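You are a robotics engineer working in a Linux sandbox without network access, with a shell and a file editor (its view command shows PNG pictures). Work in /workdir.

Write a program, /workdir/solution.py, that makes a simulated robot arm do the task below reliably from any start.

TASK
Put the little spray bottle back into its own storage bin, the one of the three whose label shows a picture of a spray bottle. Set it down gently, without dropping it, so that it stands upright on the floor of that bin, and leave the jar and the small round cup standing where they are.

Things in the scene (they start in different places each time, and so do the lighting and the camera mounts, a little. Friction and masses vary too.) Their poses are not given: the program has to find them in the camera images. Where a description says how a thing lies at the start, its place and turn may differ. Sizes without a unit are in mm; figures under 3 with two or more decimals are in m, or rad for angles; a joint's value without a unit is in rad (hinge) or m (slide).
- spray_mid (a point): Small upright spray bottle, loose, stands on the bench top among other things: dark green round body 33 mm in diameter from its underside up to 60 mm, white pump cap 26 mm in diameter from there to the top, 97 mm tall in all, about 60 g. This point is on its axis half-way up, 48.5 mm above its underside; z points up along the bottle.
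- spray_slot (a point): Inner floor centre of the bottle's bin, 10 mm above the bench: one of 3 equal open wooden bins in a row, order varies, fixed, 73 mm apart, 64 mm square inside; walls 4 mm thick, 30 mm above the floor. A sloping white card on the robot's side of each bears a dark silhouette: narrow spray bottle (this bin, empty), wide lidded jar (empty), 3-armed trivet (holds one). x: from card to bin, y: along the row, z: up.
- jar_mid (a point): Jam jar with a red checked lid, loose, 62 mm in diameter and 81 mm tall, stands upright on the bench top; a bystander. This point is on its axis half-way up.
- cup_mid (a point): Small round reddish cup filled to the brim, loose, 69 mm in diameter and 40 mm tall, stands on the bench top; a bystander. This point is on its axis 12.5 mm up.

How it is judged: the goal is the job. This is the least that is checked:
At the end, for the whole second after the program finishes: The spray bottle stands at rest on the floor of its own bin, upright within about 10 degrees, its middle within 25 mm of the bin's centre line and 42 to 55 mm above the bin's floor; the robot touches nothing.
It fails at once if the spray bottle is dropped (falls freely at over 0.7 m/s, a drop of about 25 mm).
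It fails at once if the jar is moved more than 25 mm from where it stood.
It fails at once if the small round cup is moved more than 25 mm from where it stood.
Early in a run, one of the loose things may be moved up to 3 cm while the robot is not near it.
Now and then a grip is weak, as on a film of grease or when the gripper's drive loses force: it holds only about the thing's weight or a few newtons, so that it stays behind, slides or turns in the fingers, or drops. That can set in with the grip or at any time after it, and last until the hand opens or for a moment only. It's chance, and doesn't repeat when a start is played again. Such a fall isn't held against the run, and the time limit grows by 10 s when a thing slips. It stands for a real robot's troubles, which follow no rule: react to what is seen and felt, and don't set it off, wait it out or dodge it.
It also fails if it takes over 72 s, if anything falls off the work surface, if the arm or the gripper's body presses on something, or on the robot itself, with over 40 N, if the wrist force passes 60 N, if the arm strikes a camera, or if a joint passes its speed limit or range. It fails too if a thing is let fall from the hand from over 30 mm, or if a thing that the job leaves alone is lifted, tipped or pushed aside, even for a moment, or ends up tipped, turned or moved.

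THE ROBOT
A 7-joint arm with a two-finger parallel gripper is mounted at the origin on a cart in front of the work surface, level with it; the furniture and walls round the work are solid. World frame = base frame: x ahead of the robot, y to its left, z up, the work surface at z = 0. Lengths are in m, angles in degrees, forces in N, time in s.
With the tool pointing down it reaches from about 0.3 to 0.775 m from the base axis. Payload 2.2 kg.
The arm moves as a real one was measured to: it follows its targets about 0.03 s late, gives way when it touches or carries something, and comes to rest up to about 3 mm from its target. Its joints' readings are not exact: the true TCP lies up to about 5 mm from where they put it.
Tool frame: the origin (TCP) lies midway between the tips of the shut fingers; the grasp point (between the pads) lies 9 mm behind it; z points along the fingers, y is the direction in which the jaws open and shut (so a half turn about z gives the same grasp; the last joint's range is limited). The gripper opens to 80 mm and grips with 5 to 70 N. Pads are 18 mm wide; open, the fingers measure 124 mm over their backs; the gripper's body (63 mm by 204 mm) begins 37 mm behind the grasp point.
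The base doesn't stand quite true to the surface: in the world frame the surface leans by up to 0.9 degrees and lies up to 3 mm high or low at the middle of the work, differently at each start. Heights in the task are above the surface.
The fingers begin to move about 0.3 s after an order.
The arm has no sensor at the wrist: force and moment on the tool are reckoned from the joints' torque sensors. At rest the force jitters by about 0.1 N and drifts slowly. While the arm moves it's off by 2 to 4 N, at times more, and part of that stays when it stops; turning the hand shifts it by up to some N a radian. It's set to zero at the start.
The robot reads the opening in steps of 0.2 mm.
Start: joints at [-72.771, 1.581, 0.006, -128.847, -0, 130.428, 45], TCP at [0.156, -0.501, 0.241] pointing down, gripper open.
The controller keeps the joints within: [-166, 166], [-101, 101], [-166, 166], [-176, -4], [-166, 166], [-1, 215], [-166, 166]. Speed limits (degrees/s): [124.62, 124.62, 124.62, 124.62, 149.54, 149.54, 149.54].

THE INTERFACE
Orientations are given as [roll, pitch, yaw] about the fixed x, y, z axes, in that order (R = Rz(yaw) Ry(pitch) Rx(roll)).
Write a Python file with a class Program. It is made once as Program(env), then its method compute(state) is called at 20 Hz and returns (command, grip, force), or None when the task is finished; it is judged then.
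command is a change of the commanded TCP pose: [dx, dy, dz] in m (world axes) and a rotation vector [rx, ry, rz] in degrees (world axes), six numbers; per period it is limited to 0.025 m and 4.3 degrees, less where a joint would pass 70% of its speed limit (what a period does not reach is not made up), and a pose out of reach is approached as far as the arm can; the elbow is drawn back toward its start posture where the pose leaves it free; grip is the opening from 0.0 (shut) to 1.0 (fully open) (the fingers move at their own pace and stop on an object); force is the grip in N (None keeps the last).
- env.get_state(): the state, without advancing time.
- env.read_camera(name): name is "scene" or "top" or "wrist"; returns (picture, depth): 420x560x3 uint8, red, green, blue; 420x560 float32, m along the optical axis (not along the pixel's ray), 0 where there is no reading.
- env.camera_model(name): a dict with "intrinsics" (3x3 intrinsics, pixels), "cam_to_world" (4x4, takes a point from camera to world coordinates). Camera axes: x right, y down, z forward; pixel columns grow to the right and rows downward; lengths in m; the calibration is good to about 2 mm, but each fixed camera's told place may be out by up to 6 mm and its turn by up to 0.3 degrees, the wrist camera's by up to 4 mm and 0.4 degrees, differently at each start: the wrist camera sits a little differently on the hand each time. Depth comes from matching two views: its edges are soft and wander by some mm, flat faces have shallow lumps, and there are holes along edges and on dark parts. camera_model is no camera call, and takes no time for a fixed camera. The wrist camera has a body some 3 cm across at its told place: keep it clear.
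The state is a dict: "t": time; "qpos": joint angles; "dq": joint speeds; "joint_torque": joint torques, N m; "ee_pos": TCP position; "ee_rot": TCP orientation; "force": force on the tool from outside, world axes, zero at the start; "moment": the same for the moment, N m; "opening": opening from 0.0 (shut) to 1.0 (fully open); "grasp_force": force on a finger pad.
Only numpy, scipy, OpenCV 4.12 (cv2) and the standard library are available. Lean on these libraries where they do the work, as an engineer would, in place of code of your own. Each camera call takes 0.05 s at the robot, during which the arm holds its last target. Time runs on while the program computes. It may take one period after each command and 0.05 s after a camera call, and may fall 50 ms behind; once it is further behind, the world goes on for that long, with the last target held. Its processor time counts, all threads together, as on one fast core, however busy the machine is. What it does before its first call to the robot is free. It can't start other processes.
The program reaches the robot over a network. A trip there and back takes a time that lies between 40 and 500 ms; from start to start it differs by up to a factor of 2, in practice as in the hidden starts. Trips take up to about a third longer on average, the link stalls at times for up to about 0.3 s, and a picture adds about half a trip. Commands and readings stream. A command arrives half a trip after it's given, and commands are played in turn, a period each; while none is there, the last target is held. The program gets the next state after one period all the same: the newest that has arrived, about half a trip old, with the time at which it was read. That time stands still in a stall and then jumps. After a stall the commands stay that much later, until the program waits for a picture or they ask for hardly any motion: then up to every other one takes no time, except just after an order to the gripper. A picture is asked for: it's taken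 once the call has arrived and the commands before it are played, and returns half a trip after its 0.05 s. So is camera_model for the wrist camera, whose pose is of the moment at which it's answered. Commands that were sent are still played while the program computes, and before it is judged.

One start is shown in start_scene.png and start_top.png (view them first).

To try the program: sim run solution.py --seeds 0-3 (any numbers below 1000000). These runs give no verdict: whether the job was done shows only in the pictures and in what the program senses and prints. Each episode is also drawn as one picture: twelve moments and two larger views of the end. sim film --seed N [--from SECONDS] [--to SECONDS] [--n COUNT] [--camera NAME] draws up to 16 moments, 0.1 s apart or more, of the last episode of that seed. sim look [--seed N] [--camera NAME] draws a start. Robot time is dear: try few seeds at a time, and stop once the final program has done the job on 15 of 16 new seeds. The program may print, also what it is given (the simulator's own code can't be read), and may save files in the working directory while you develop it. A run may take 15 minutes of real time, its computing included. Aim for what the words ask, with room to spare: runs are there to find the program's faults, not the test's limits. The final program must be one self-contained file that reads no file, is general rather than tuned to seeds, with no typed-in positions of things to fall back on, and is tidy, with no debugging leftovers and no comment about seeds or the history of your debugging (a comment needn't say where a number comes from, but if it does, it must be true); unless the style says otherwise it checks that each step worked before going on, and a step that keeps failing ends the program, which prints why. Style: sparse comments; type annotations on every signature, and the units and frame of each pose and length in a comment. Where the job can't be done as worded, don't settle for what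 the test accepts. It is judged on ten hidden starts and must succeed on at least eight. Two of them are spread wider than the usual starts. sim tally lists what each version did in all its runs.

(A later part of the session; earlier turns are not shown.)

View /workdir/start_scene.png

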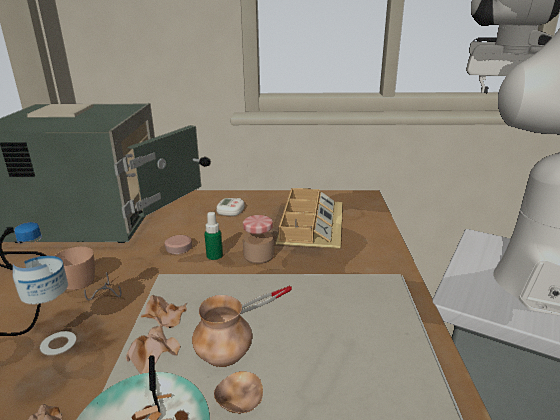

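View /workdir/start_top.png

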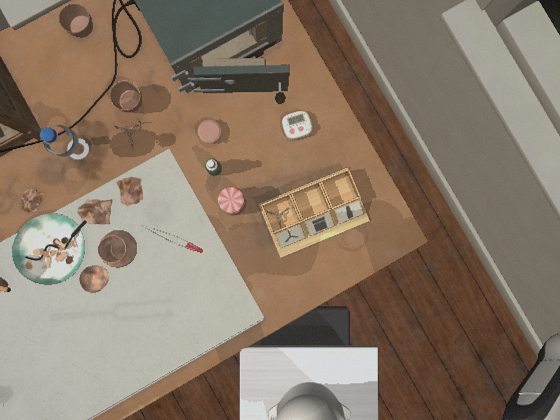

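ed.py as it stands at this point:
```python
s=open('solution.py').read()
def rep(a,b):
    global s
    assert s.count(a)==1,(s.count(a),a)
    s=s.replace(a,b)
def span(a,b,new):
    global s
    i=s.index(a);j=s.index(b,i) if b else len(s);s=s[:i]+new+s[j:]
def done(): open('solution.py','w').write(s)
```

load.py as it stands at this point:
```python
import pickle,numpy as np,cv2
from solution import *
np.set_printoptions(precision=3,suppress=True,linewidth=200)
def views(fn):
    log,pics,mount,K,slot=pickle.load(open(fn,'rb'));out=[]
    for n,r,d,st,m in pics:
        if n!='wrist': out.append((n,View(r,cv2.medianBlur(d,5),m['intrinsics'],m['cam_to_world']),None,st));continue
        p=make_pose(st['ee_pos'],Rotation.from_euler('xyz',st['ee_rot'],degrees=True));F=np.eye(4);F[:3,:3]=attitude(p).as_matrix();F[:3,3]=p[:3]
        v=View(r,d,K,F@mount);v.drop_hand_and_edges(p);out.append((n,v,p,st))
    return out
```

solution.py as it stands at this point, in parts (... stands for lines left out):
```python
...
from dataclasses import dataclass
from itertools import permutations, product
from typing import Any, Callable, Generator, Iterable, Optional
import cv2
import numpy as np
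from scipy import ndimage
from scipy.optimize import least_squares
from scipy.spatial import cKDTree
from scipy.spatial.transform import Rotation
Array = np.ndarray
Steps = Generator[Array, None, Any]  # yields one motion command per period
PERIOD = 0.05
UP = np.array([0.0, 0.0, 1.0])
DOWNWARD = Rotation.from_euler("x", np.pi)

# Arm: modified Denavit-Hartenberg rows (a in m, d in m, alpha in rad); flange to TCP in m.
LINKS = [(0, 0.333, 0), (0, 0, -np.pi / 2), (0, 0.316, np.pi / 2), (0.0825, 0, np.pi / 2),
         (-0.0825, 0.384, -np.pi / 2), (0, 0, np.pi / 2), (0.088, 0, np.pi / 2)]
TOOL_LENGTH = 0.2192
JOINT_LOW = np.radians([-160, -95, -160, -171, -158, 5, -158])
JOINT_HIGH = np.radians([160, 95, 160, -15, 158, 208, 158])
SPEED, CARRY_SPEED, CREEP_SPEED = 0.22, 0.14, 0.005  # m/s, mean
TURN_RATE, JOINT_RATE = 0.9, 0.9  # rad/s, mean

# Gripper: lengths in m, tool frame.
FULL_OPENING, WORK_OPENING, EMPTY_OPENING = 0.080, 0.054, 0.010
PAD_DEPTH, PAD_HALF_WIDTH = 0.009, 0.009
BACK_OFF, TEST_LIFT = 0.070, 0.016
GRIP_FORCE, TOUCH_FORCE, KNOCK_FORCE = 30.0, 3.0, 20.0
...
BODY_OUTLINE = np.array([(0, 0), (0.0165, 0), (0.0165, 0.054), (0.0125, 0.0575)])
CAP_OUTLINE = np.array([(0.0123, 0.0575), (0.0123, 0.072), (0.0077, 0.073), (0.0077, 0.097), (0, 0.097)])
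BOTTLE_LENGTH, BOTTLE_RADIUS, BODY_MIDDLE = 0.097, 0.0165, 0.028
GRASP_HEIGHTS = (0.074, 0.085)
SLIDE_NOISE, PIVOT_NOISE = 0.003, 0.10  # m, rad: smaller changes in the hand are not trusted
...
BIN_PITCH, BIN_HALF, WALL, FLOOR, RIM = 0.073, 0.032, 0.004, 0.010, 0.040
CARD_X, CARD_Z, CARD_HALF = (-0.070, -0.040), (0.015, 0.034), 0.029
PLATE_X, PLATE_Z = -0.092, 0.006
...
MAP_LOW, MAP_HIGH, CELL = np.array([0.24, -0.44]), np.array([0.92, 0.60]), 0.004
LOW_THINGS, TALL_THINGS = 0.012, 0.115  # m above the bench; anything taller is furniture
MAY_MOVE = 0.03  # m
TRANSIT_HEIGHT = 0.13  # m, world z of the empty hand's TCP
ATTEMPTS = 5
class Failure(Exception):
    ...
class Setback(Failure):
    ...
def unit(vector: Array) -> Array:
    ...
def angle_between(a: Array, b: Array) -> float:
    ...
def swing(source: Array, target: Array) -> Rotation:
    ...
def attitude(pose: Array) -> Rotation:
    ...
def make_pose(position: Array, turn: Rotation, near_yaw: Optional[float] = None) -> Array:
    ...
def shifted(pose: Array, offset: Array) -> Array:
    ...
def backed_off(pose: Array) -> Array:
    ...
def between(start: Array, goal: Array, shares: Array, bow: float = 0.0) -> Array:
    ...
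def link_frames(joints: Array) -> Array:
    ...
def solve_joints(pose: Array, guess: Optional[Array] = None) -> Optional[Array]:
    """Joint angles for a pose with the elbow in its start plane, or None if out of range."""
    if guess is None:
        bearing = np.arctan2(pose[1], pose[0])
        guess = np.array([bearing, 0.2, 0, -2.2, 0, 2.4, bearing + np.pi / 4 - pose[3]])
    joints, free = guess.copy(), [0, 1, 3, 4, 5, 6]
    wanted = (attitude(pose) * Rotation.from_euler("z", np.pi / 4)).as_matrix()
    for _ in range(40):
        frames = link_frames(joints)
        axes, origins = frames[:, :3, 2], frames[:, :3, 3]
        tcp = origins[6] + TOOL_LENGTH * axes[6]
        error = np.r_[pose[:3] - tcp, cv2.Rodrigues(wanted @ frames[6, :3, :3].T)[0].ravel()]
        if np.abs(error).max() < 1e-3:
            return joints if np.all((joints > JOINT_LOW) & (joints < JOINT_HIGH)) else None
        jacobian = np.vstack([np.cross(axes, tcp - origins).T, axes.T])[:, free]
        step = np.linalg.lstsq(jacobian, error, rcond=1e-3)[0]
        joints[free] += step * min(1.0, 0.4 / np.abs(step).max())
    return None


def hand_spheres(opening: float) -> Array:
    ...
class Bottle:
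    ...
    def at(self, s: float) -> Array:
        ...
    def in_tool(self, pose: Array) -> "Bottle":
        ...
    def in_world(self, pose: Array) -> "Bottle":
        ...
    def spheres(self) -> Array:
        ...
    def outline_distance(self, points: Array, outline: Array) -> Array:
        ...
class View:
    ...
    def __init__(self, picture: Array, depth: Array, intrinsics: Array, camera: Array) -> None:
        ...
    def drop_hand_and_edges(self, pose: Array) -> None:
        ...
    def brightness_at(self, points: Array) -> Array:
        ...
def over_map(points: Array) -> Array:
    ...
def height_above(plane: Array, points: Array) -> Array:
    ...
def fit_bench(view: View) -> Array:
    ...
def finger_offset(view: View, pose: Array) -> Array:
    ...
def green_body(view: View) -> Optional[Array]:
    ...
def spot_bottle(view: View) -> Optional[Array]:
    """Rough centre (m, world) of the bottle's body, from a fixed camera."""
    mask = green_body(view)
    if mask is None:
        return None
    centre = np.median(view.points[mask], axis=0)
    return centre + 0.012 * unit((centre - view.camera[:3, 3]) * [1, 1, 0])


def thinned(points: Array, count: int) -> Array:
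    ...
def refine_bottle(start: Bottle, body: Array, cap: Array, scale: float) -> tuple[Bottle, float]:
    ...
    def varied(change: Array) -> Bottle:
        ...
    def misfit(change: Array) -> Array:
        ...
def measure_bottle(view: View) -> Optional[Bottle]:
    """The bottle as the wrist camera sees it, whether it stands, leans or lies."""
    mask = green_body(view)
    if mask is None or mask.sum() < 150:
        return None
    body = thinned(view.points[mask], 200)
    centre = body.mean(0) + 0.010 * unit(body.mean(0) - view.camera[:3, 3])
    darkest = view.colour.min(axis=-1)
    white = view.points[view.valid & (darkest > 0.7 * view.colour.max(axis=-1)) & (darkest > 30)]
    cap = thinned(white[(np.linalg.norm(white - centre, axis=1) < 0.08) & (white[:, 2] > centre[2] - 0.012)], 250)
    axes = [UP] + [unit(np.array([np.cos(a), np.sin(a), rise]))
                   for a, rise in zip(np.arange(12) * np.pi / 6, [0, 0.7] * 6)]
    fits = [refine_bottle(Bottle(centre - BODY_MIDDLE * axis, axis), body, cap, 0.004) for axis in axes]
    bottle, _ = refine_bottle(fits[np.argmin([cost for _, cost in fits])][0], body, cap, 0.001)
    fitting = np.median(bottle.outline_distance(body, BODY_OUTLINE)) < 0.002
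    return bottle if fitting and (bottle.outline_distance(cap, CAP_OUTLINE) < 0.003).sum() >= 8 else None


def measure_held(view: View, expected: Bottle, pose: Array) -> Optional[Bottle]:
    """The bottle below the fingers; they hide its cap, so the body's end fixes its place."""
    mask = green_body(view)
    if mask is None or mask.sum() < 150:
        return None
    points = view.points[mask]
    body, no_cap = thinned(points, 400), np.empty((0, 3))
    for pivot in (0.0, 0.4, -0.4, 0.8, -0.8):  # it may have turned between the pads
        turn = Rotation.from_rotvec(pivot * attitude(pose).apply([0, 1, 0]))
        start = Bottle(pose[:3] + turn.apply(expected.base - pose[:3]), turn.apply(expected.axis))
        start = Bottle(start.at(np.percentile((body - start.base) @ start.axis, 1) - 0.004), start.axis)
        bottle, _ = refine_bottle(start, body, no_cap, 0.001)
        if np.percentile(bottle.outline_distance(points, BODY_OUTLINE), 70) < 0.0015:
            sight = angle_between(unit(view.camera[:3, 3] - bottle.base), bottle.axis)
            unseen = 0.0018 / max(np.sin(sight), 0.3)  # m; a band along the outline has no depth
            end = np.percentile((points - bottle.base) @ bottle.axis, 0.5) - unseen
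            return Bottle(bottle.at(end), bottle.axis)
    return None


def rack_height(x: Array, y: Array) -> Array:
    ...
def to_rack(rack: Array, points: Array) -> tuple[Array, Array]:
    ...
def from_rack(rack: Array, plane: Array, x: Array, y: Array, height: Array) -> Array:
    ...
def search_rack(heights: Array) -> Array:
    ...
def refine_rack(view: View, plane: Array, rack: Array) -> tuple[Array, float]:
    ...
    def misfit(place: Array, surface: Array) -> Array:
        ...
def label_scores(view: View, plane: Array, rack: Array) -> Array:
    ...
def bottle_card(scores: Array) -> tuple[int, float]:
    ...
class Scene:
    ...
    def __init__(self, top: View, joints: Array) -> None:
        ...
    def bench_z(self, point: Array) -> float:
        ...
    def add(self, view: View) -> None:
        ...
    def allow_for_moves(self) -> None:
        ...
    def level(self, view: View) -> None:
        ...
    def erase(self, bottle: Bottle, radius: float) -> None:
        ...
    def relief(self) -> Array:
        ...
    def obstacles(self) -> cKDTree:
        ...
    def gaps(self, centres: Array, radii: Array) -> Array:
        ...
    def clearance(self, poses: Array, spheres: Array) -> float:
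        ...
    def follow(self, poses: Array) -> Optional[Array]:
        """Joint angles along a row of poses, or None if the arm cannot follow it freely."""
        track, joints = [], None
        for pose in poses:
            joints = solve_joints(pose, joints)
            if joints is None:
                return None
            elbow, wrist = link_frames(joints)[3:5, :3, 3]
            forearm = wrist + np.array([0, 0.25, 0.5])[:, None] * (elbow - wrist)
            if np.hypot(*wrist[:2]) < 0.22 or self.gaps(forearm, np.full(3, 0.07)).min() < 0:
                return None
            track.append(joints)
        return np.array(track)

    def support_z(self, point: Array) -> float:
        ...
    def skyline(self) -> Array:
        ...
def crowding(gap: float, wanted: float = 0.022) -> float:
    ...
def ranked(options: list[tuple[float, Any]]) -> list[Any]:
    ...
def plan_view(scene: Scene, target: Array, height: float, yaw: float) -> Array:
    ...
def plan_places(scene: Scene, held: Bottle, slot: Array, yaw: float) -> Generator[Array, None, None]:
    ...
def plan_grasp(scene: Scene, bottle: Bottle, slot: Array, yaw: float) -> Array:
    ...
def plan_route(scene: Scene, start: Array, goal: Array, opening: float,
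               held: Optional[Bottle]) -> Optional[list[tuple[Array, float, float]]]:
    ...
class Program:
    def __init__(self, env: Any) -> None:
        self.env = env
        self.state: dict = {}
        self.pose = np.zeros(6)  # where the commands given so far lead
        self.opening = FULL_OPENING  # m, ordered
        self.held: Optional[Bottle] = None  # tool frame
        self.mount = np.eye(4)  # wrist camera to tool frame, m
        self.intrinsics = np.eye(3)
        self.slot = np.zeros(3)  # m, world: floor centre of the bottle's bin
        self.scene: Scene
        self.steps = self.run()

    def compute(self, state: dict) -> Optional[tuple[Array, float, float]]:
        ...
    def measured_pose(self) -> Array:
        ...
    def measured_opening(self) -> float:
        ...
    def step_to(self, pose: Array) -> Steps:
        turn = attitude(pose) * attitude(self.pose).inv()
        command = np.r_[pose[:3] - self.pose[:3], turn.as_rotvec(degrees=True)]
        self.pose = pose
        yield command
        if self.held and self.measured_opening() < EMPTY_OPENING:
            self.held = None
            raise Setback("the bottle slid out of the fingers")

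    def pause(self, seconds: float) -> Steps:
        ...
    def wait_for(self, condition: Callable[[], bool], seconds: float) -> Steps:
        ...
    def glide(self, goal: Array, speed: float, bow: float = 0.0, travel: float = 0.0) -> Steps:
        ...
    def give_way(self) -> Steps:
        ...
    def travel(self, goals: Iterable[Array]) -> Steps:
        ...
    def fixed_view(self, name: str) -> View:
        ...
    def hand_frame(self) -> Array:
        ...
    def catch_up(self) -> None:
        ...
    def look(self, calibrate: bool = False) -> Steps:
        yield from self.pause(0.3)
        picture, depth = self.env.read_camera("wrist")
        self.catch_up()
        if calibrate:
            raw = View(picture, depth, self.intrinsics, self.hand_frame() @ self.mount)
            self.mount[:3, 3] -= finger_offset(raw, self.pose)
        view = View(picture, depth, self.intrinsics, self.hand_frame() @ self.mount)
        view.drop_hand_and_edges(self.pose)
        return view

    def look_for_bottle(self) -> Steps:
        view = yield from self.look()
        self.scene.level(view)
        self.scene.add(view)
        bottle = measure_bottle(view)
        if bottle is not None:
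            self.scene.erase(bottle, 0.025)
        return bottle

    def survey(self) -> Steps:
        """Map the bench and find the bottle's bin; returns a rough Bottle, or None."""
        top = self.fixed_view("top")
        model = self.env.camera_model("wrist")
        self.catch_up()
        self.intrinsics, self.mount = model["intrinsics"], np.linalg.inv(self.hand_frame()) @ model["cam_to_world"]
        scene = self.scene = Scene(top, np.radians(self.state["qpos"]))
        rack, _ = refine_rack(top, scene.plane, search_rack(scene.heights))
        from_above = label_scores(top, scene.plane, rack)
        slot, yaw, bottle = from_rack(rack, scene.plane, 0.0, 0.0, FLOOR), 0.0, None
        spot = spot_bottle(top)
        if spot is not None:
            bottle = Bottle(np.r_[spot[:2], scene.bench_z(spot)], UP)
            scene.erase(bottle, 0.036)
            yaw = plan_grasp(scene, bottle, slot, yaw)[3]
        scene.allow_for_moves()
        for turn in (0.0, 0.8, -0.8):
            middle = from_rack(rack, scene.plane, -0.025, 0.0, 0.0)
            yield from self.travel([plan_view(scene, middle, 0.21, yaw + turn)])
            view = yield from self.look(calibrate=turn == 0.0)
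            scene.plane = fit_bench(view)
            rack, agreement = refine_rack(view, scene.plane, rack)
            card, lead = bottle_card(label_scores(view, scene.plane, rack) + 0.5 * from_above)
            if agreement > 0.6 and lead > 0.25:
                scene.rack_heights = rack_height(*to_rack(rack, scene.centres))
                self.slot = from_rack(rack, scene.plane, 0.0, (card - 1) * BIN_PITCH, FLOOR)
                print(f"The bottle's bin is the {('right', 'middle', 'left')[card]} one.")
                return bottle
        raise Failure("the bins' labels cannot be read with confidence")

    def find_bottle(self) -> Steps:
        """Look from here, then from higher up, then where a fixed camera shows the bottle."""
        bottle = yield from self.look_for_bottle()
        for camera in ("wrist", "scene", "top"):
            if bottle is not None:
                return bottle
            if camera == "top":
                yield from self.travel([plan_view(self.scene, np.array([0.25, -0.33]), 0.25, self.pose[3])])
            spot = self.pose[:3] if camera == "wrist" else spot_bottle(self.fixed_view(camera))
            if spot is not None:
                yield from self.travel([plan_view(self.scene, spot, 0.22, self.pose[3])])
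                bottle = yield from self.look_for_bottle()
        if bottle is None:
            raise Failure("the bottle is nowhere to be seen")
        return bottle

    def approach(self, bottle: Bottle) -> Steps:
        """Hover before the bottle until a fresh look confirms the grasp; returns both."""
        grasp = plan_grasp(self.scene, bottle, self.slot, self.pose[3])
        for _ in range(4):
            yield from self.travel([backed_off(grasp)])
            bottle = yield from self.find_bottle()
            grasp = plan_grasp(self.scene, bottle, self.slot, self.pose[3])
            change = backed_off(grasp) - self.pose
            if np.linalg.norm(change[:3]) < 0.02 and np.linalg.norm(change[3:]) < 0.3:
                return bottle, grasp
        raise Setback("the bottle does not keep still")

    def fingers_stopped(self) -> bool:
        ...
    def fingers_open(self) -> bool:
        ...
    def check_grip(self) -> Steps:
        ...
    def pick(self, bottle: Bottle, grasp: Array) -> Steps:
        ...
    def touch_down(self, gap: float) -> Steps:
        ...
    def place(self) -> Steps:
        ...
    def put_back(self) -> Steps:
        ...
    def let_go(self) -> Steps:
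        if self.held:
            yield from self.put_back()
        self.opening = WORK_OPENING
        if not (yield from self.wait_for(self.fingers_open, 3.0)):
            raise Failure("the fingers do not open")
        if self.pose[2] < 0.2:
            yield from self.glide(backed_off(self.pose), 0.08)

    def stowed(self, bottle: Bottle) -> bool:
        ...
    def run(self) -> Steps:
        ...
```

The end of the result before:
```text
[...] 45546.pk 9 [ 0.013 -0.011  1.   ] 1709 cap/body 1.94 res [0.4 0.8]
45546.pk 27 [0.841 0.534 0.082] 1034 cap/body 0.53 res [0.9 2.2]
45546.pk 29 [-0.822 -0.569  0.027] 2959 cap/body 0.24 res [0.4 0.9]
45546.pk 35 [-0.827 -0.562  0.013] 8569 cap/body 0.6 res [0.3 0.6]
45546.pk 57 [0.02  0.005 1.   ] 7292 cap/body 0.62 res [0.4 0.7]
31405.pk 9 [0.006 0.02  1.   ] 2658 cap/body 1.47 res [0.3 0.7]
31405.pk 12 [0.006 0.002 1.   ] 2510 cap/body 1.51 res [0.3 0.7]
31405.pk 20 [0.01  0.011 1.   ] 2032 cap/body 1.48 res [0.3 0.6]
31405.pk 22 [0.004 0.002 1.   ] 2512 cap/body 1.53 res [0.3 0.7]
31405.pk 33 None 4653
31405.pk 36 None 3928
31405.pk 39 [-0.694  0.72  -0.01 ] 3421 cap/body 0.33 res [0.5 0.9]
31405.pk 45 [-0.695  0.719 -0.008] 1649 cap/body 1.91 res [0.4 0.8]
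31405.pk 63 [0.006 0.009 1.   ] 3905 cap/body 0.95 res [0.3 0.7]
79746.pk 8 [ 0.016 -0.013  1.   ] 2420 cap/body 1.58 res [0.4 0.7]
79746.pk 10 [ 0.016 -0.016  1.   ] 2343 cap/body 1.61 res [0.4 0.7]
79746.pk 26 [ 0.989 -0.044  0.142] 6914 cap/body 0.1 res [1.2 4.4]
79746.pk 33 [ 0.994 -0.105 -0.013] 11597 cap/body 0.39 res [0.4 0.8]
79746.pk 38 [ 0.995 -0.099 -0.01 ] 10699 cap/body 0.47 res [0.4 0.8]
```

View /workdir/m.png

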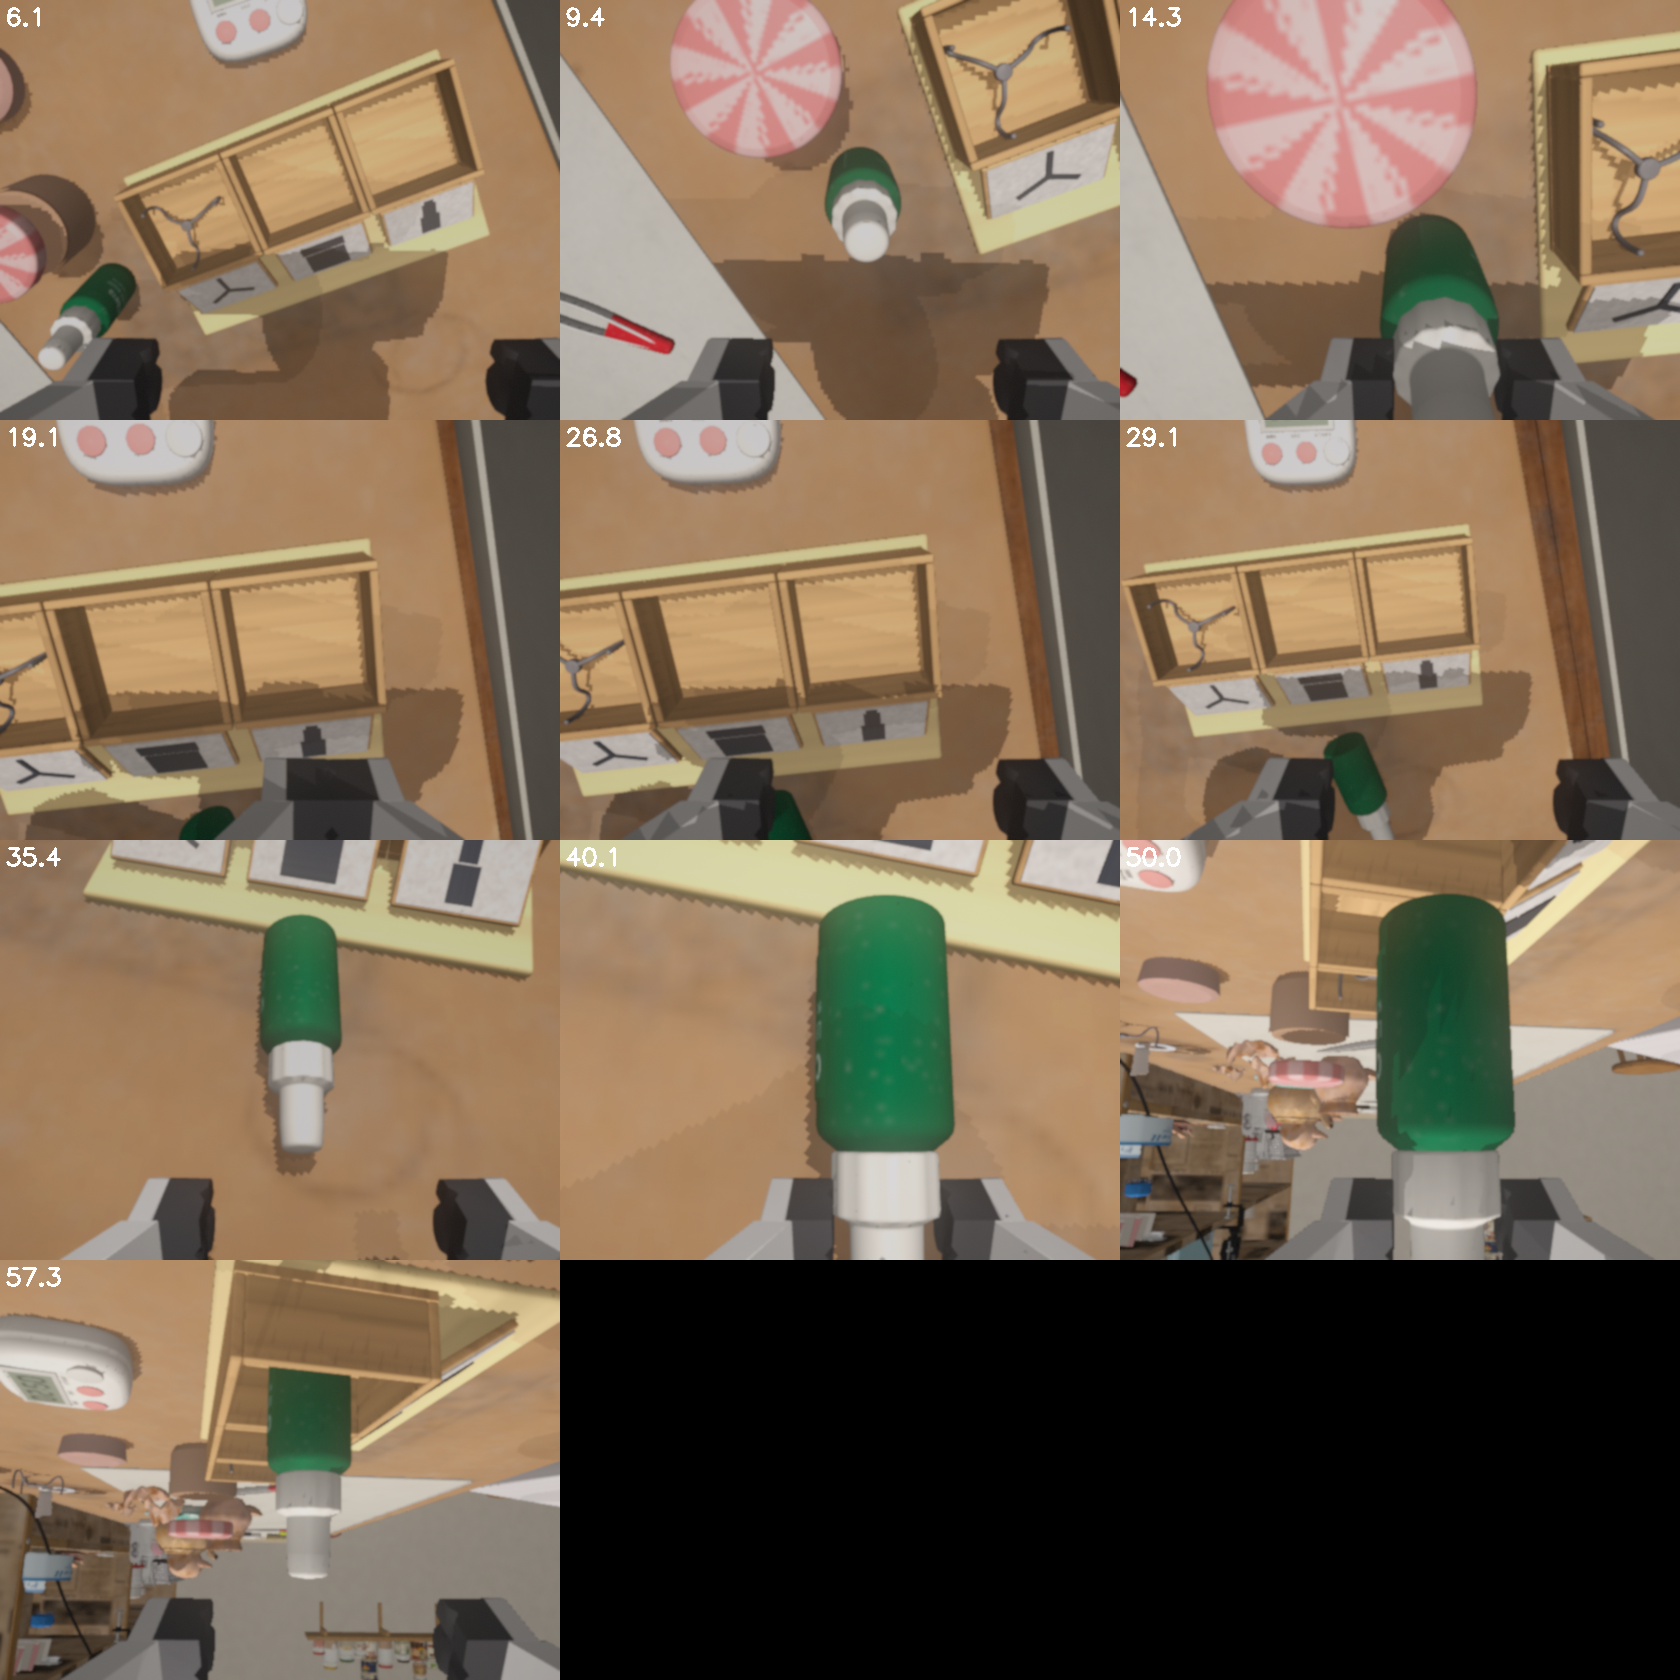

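```bash
cd /workdir; python3 - <<'E'
from ed import *
rep("[-160, -95, -160, -171, -158, 5, -158]","[-160, -95, -160, -174, -135, 5, -158]")
rep("[160, 95, 160, -15, 158, 208, 158]","[160, 95, 160, -15, 135, 178, 158]")
rep('''            return joints if np.all((joints > JOINT_LOW) & (joints < JOINT_HIGH)) else None
''','''            flipping = joints[5] > np.radians(165) and abs(joints[4]) > np.radians(30)  # wrist nearly straight
            return joints if np.all((joints > JOINT_LOW) & (joints < JOINT_HIGH)) and not flipping else None
''')
rep('''            if joints is None:
                return None
            elbow''','''            if joints is None or (track and abs(joints[4] - track[-1][4]) > 0.7):
                return None
            elbow''')
span("    fitting = np.median(","def measure_held",'''    body_fits = np.percentile(bottle.outline_distance(body, BODY_OUTLINE), 80) < 0.0016
    cap_seen = (bottle.outline_distance(white, CAP_OUTLINE) < 0.002).sum() > 0.15 * mask.sum()
    return bottle if body_fits and cap_seen else None


''')
rep('''    cap = thinned(white[(np.linalg.norm(white - centre, axis=1) < 0.08) & (white[:, 2] > centre[2] - 0.012)], 250)
''','''    white = white[(np.linalg.norm(white - centre, axis=1) < 0.08) & (white[:, 2] > centre[2] - 0.012)]
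    cap = thinned(white, 250)
''')
rep("Rough centre (m, world) of the bottle's body, from a fixed camera.","Rough centre (m, world) of the bottle's body, from any glimpse of it.")
span("        if self.held and self.measured_opening()","    def pause",'''        self.feel_bottle()

    def feel_bottle(self) -> None:
        if self.held and self.measured_opening() < EMPTY_OPENING:
            self.held = None
            raise Setback("the bottle slid out of the fingers")

''')
rep('''        self.catch_up()
        if calibrate:''','''        target = self.pose
        self.catch_up()
        self.feel_bottle()
        if np.linalg.norm(self.pose[:3] - target[:3]) > 0.015:
            raise Setback("the arm did not reach its target")
        if calibrate:''')
rep('''    def look_for_bottle(self) -> Steps:
''','''    def look_for_bottle(self) -> Steps:
        """Update the map; returns the view, and the Bottle if enough of it is seen."""
''')
rep('''            self.scene.erase(bottle, 0.025)
        return bottle
''','''            self.scene.erase(bottle, 0.025)
        return view, bottle
''')
span("    def find_bottle","    def approach",'''    def find_bottle(self) -> Steps:
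        """Measure the bottle from here, or else from above where some camera glimpses it."""
        view, bottle = yield from self.look_for_bottle()
        for camera in ("wrist", "scene", "top", "wrist", "top, arm aside", "wrist"):
            if bottle is not None:
                break
            if camera == "top, arm aside":
                yield from self.travel([self.home])
            spot = spot_bottle(view if camera == "wrist" else self.fixed_view(camera.split(",")[0]))
            if spot is not None:
                yield from self.travel([plan_view(self.scene, spot, 0.20, self.pose[3])])
                view, bottle = yield from self.look_for_bottle()
        if bottle is None:
            raise Failure("the bottle is nowhere to be seen")
        return bottle

''')
rep("        self.opening = FULL_OPENING  # m, ordered\n","        self.home = np.zeros(6)  # the start pose\n        self.opening = FULL_OPENING  # m, ordered\n")
rep('''        self.catch_up()
        self.intrinsics, self.mount =''','''        self.catch_up()
        self.home = self.pose
        self.intrinsics, self.mount =''')
rep('''        if self.held:
            yield from self.put_back()
        self.opening = WORK_OPENING''','''        if self.held and self.measured_opening() > EMPTY_OPENING:
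            yield from self.put_back()
        self.held, self.opening = None, WORK_OPENING''')
done()
E
cat > mc.py <<'E'
from load import *
import glob,time,sys
rng=np.random.default_rng(int(sys.argv[2]));res={};mode=sys.argv[1]
for f in sorted(glob.glob('data/r_*'))[1:16:2]:
    V=views(f);top=V[0][1];sc=Scene(top,np.radians(V[0][3]['qpos']));rk,_=refine_rack(top,sc.plane,search_rack(sc.heights))
    sp=spot_bottle(top);sc.erase(Bottle(np.r_[sp[:2],0],UP),.036);sc.allow_for_moves();sc.rack_heights=rack_height(*to_rack(rk,sc.centres));sc.tree=None
    n=0
    while n<8:
        slot=from_rack(rk,sc.plane,0.,rng.integers(-1,2)*BIN_PITCH,FLOOR);a=rng.uniform(0,6.283);h=np.array([np.cos(a),np.sin(a),0])
        if mode=='up':
            c=np.array([rng.uniform(.30,.69),rng.uniform(-.15,.33),0]);c[2]=sc.bench_z(c);b=Bottle(c,UP)
            if sc.gaps(b.spheres()[1:,:3],b.spheres()[1:,3]).min()<.015: continue
        elif mode=='lie':
            c=slot+(sp-slot)*rng.uniform()+rng.normal(0,.04,3);c[2]=sc.bench_z(c)+.0165;b=Bottle(c-.04*h,h)
            if sc.gaps(np.array([b.at(s) for s in (.01,.04,.07,.09)]),np.full(4,.014)).min()<0: continue
        else:
            a=rk[2]+rng.integers(4)*np.pi/2+rng.normal(0,.2);h=np.array([np.cos(a),np.sin(a),0]);t=np.radians(rng.uniform(35,50));b=Bottle(slot-.02*h+UP*.0165*np.sin(t),h*np.sin(t)+UP*np.cos(t))
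        n+=1;t=time.process_time();r='ok';T=0
        try:
            start=np.r_[slot[:2],.2,0,0,0];g=plan_grasp(sc,b,slot,0.);R1=plan_route(sc,start,backed_off(g),WORK_OPENING,None)
            if R1 is None: r='noroute1'
            else:
                held=b.in_tool(g);r='noroute2'
                for p in plan_places(sc,held,slot,g[3]):
                    R2=plan_route(sc,shifted(g,.016*UP),shifted(p,.056*UP),0,held)
                    if R2: r='ok';T=(R1[1][2]/.9,R2[1][2]/.9);break
        except Setback: r='nogrip'
        t=time.process_time()-t;res[r]=res.get(r,0)+1
        if r!='ok' or t>3 or max(T)>7: print(mode,r,b.base,b.axis,round(t,1),np.round(T,1))
print(mode,res)
E
export OMP_NUM_THREADS=1; for m in up lie lean; do python3 mc.py $m 0 > mc_$m.txt 2>&1 & done; wait; cat mc_*.txt
```

```text
lean {'ok': 64}
lie nogrip [0.626 0.088 0.018] [-0.602 -0.798  0.   ] 0.1 0
lie nogrip [0.587 0.079 0.018] [ 0.048 -0.999  0.   ] 0.1 0
lie nogrip [0.637 0.187 0.019] [-0.097 -0.995  0.   ] 0.1 0
lie nogrip [0.63  0.1   0.019] [0.594 0.804 0.   ] 0.1 0
lie nogrip [0.58  0.171 0.02 ] [0.995 0.1   0.   ] 0.1 0
lie nogrip [0.51  0.199 0.02 ] [ 0.543 -0.84   0.   ] 0.1 0
lie nogrip [0.542 0.168 0.012] [ 0.415 -0.91   0.   ] 0.1 0
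lie nogrip [0.583 0.167 0.012] [-0.831 -0.556  0.   ] 0.1 0
lie nogrip [0.472 0.091 0.013] [ 0.989 -0.148  0.   ] 0.1 0
lie nogrip [0.599 0.049 0.012] [-0.998 -0.067  0.   ] 0.1 0
lie nogrip [0.517 0.185 0.013] [ 0.729 -0.684  0.   ] 0.1 0
lie nogrip [0.52  0.112 0.012] [ 0.853 -0.522  0.   ] 0.1 0
lie nogrip [0.584 0.032 0.012] [-0.414  0.91   0.   ] 0.1 0
lie ok [0.482 0.128 0.008] [0.855 0.519 0.   ] 1.8 [4.7 7.4]
lie nogrip [0.354 0.185 0.01 ] [-0.98  -0.201  0.   ] 0.1 0
lie nogrip [0.519 0.201 0.009] [-0.845 -0.536  0.   ] 0.1 0
lie ok [0.416 0.18  0.01 ] [0.345 0.939 0.   ] 0.8 [6.4 7.2]
lie ok [0.494 0.154 0.008] [0.556 0.831 0.   ] 0.9 [5.5 7.9]
lie nogrip [0.498 0.165 0.008] [0.891 0.455 0.   ] 0.1 0
lie nogrip [0.55  0.184 0.008] [-0.985 -0.174  0.   ] 0.1 0
lie nogrip [0.532 0.213 0.014] [ 0.187 -0.982  0.   ] 0.1 0
lie nogrip [0.574 0.226 0.014] [-0.766 -0.643  0.   ] 0.1 0
lie nogrip [0.502 0.24  0.014] [ 0.282 -0.959  0.   ] 0.1 0
lie nogrip [0.511 0.162 0.014] [0.619 0.786 0.   ] 0.1 0
lie nogrip [0.55  0.067 0.015] [-0.79   0.613  0.   ] 0.1 0
lie nogrip [0.479 0.074 0.016] [-0.136  0.991  0.   ] 0.1 0
lie nogrip [0.501 0.098 0.015] [ 0.997 -0.082  0.   ] 0.1 0
lie nogrip [0.414 0.153 0.017] [ 0.141 -0.99   0.   ] 0.1 0
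lie nogrip [0.395 0.122 0.017] [ 0.999 -0.052  0.   ] 0.1 0
lie nogrip [0.459 0.137 0.016] [ 0.853 -0.522  0.   ] 0.1 0
lie nogrip [0.513 0.178 0.016] [-0.087 -0.996  0.   ] 0.1 0
lie nogrip [0.339 0.203 0.011] [ 0.63  -0.777  0.   ] 0.1 0
lie nogrip [0.383 0.102 0.01 ] [0.959 0.283 0.   ] 0.1 0
lie nogrip [0.548 0.111 0.009] [-0.954  0.301  0.   ] 0.1 0
lie nogrip [0.527 0.026 0.009] [-0.718  0.696  0.   ] 0.1 0
lie nogrip [0.451 0.152 0.01 ] [-0.995 -0.101  0.   ] 0.1 0
lie nogrip [0.478 0.158 0.01 ] [-0.95  -0.313  0.   ] 0.1 0
lie nogrip [0.449 0.087 0.009] [ 0.393 -0.92   0.   ] 0.1 0
lie nogrip [0.571 0.116 0.013] [0.997 0.082 0.   ] 0.1 0
lie nogrip [0.502 0.071 0.013] [0.904 0.428 0.   ] 0.1 0
lie nogrip [0.567 0.02  0.013] [0.086 0.996 0.   ] 0.1 0
lie nogrip [0.484 0.11  0.013] [ 0.997 -0.073  0.   ] 0.1 0
lie nogrip [0.534 0.125 0.013] [ 0.696 -0.718  0.   ] 0.1 0
lie nogrip [0.514 0.069 0.013] [ 0.211 -0.978  0.   ] 0.1 0
lie nogrip [0.54  0.203 0.017] [-0.655 -0.756  0.   ] 0.1 0
lie nogrip [0.504 0.282 0.017] [ 0.247 -0.969  0.   ] 0.1 0
lie nogrip [0.604 0.196 0.017] [-0.296 -0.955  0.   ] 0.1 0
lie nogrip [0.56  0.164 0.017] [ 0.719 -0.695  0.   ] 0.1 0
lie nogrip [0.551 0.2   0.017] [-0.922 -0.386  0.   ] 0.1 0
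lie {'nogrip': 46, 'ok': 18}
up {'ok': 64}
```

```bash
cd /workdir; cat > an4.py <<'E'
from load import *
import glob
f=sorted(glob.glob('data/r_*'))[5]
V=views(f);top=V[0][1];sc=Scene(top,np.radians(V[0][3]['qpos']));sp=spot_bottle(top);sc.erase(Bottle(np.r_[sp[:2],0],UP),.036)
hand=hand_spheres(WORK_OPENING)
for a in np.radians(np.arange(0,360,45)):
    h=np.array([np.cos(a),np.sin(a),0]);c=np.array([.48,.16,0]);c[2]=sc.bench_z(c)+.0165;b=Bottle(c-.04*h,h)
    for roll,lean in product((0,np.pi),np.radians([45,60,-45,-60])):
        turn=swing(UP,h)*Rotation.from_euler('z',a+roll)*DOWNWARD*Rotation.from_euler('y',-lean);pt=turn.apply(UP)
        if pt[2]>0: continue
        p=make_pose(b.at(.074)+.009*pt,turn);g=sc.gaps(p[:3]+turn.apply(hand[:,:3]),hand[:,3]);q=solve_joints(p);q2=solve_joints(backed_off(p))
        print(round(np.degrees(a)),round(np.degrees(lean)),np.degrees(p[3:]).round(),round(g.min(),3),hand[g.argmin()],q if q is None else np.degrees(q).round(),q2 is not None)
E
python3 an4.py
```

```text
0 -45 [  0.  -0. -45.] -0.016 [ 0.     0.    -0.26   0.055] [ 14.  54.   0. -85.  10.  95.  54.] True
0 -60 [  0.  -0. -30.] -0.003 [-0.005  0.038 -0.004  0.004] [  15.   44.    0. -102.    8.  116.   54.] True
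0 45 [180.   0.  45.] -0.016 [ 0.     0.    -0.26   0.055] [  14.   54.    0.  -85.   10.   95. -126.] True
0 60 [180.   0.  30.] -0.003 [ 0.005 -0.038 -0.004  0.004] [  15.   44.    0. -102.    8.  116. -126.] True
45 -45 [ 45.   0. -45.] 0.009 [ 0.02   0.072 -0.058  0.012] [ 25.  53.   0. -88. -14.  97.  32.] True
45 -60 [ 45.   0. -30.] 0.021 [ 0.02   0.072 -0.058  0.012] [  23.   43.    0. -103.  -12.  118.   32.] True
45 45 [225.   0.  45.] 0.009 [-0.02  -0.072 -0.058  0.012] [  25.   53.    0.  -88.  -14.   97. -148.] True
45 60 [225.   0.  30.] 0.021 [-0.02  -0.072 -0.058  0.012] [  23.   43.    0. -103.  -12.  118. -148.] True
90 -45 [ 90.  -0. -45.] -1.0 [ 0.068 -0.008 -0.095  0.027] [  33.   42.    0. -110.  -41.  116.   19.] True
90 -60 [ 90.  -0. -30.] 0.015 [-0.02  -0.09  -0.058  0.012] [  28.   36.    0. -118.  -37.  133.   14.] True
90 45 [-90.  -0.  45.] 0.029 [ 0.02   0.09  -0.058  0.012] None False
90 60 [-90.   0.  30.] 0.015 [ 0.02   0.09  -0.058  0.012] None False
135 -45 [135.  -0. -45.] -1.0 [ 0.068 -0.008 -0.095  0.027] [  31.   32.    0. -131.  -86.  136.   21.] True
135 -60 [135.  -0. -30.] -0.032 [ 0.    -0.07  -0.082  0.034] [  25.   30.    0. -132.  -78.  151.    8.] True
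135 45 [-45.   0.  45.] -0.033 [ 0.     0.07  -0.082  0.034] None False
135 60 [-45.   0.  30.] -0.032 [ 0.     0.07  -0.082  0.034] None False
180 -45 [180.  -0. -45.] -0.031 [ 0.    -0.035 -0.082  0.034] None False
180 -60 [180.  -0. -30.] -0.024 [ 0.     0.    -0.082  0.034] None False
180 45 [-0.  0. 45.] -0.031 [ 0.     0.035 -0.082  0.034] None False
180 60 [-0.  0. 30.] -0.024 [ 0.     0.    -0.082  0.034] None False
225 -45 [225.   0. -45.] -0.032 [ 0.     0.035 -0.082  0.034] None False
225 -60 [225.   0. -30.] -0.032 [ 0.     0.07  -0.082  0.034] None False
225 45 [45.  0. 45.] -0.032 [ 0.    -0.035 -0.082  0.034] None True
225 60 [45.  0. 30.] -0.032 [ 0.    -0.07  -0.082  0.034] [  19.   29.    0. -133.  127.  164. -106.] False
270 -45 [-90.  -0. -45.] -0.016 [ 0.068 -0.008 -0.095  0.027] [   4.   33.    0. -128.   76.  133.   71.] True
270 -60 [-90.  -0. -30.] -0.01 [-0.02   0.09  -0.058  0.012] [  11.   31.    0. -130.   69.  148.   82.] True
270 45 [90.  0. 45.] -0.004 [-0.02   0.    -0.058  0.012] [   4.   33.    0. -128.   76.  133. -109.] True
270 60 [90.  0. 30.] -0.01 [ 0.02  -0.09  -0.058  0.012] [  11.   31.    0. -130.   69.  148.  -98.] True
315 -45 [-45.  -0. -45.] -0.016 [ 0.068 -0.008 -0.095  0.027] [   5.   44.    0. -105.   36.  112.   70.] True
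315 -60 [-45.  -0. -30.] -0.009 [ 0.     0.04  -0.027  0.013] [   9.   38.    0. -115.   32.  129.   74.] True
315 45 [135.   0.  45.] -0.011 [ 0.    -0.04  -0.027  0.013] [   5.   44.    0. -105.   36.  112. -110.] True
315 60 [135.   0.  30.] -0.009 [ 0.    -0.04  -0.027  0.013] [   9.   38.    0. -115.   32.  129. -106.] True
```

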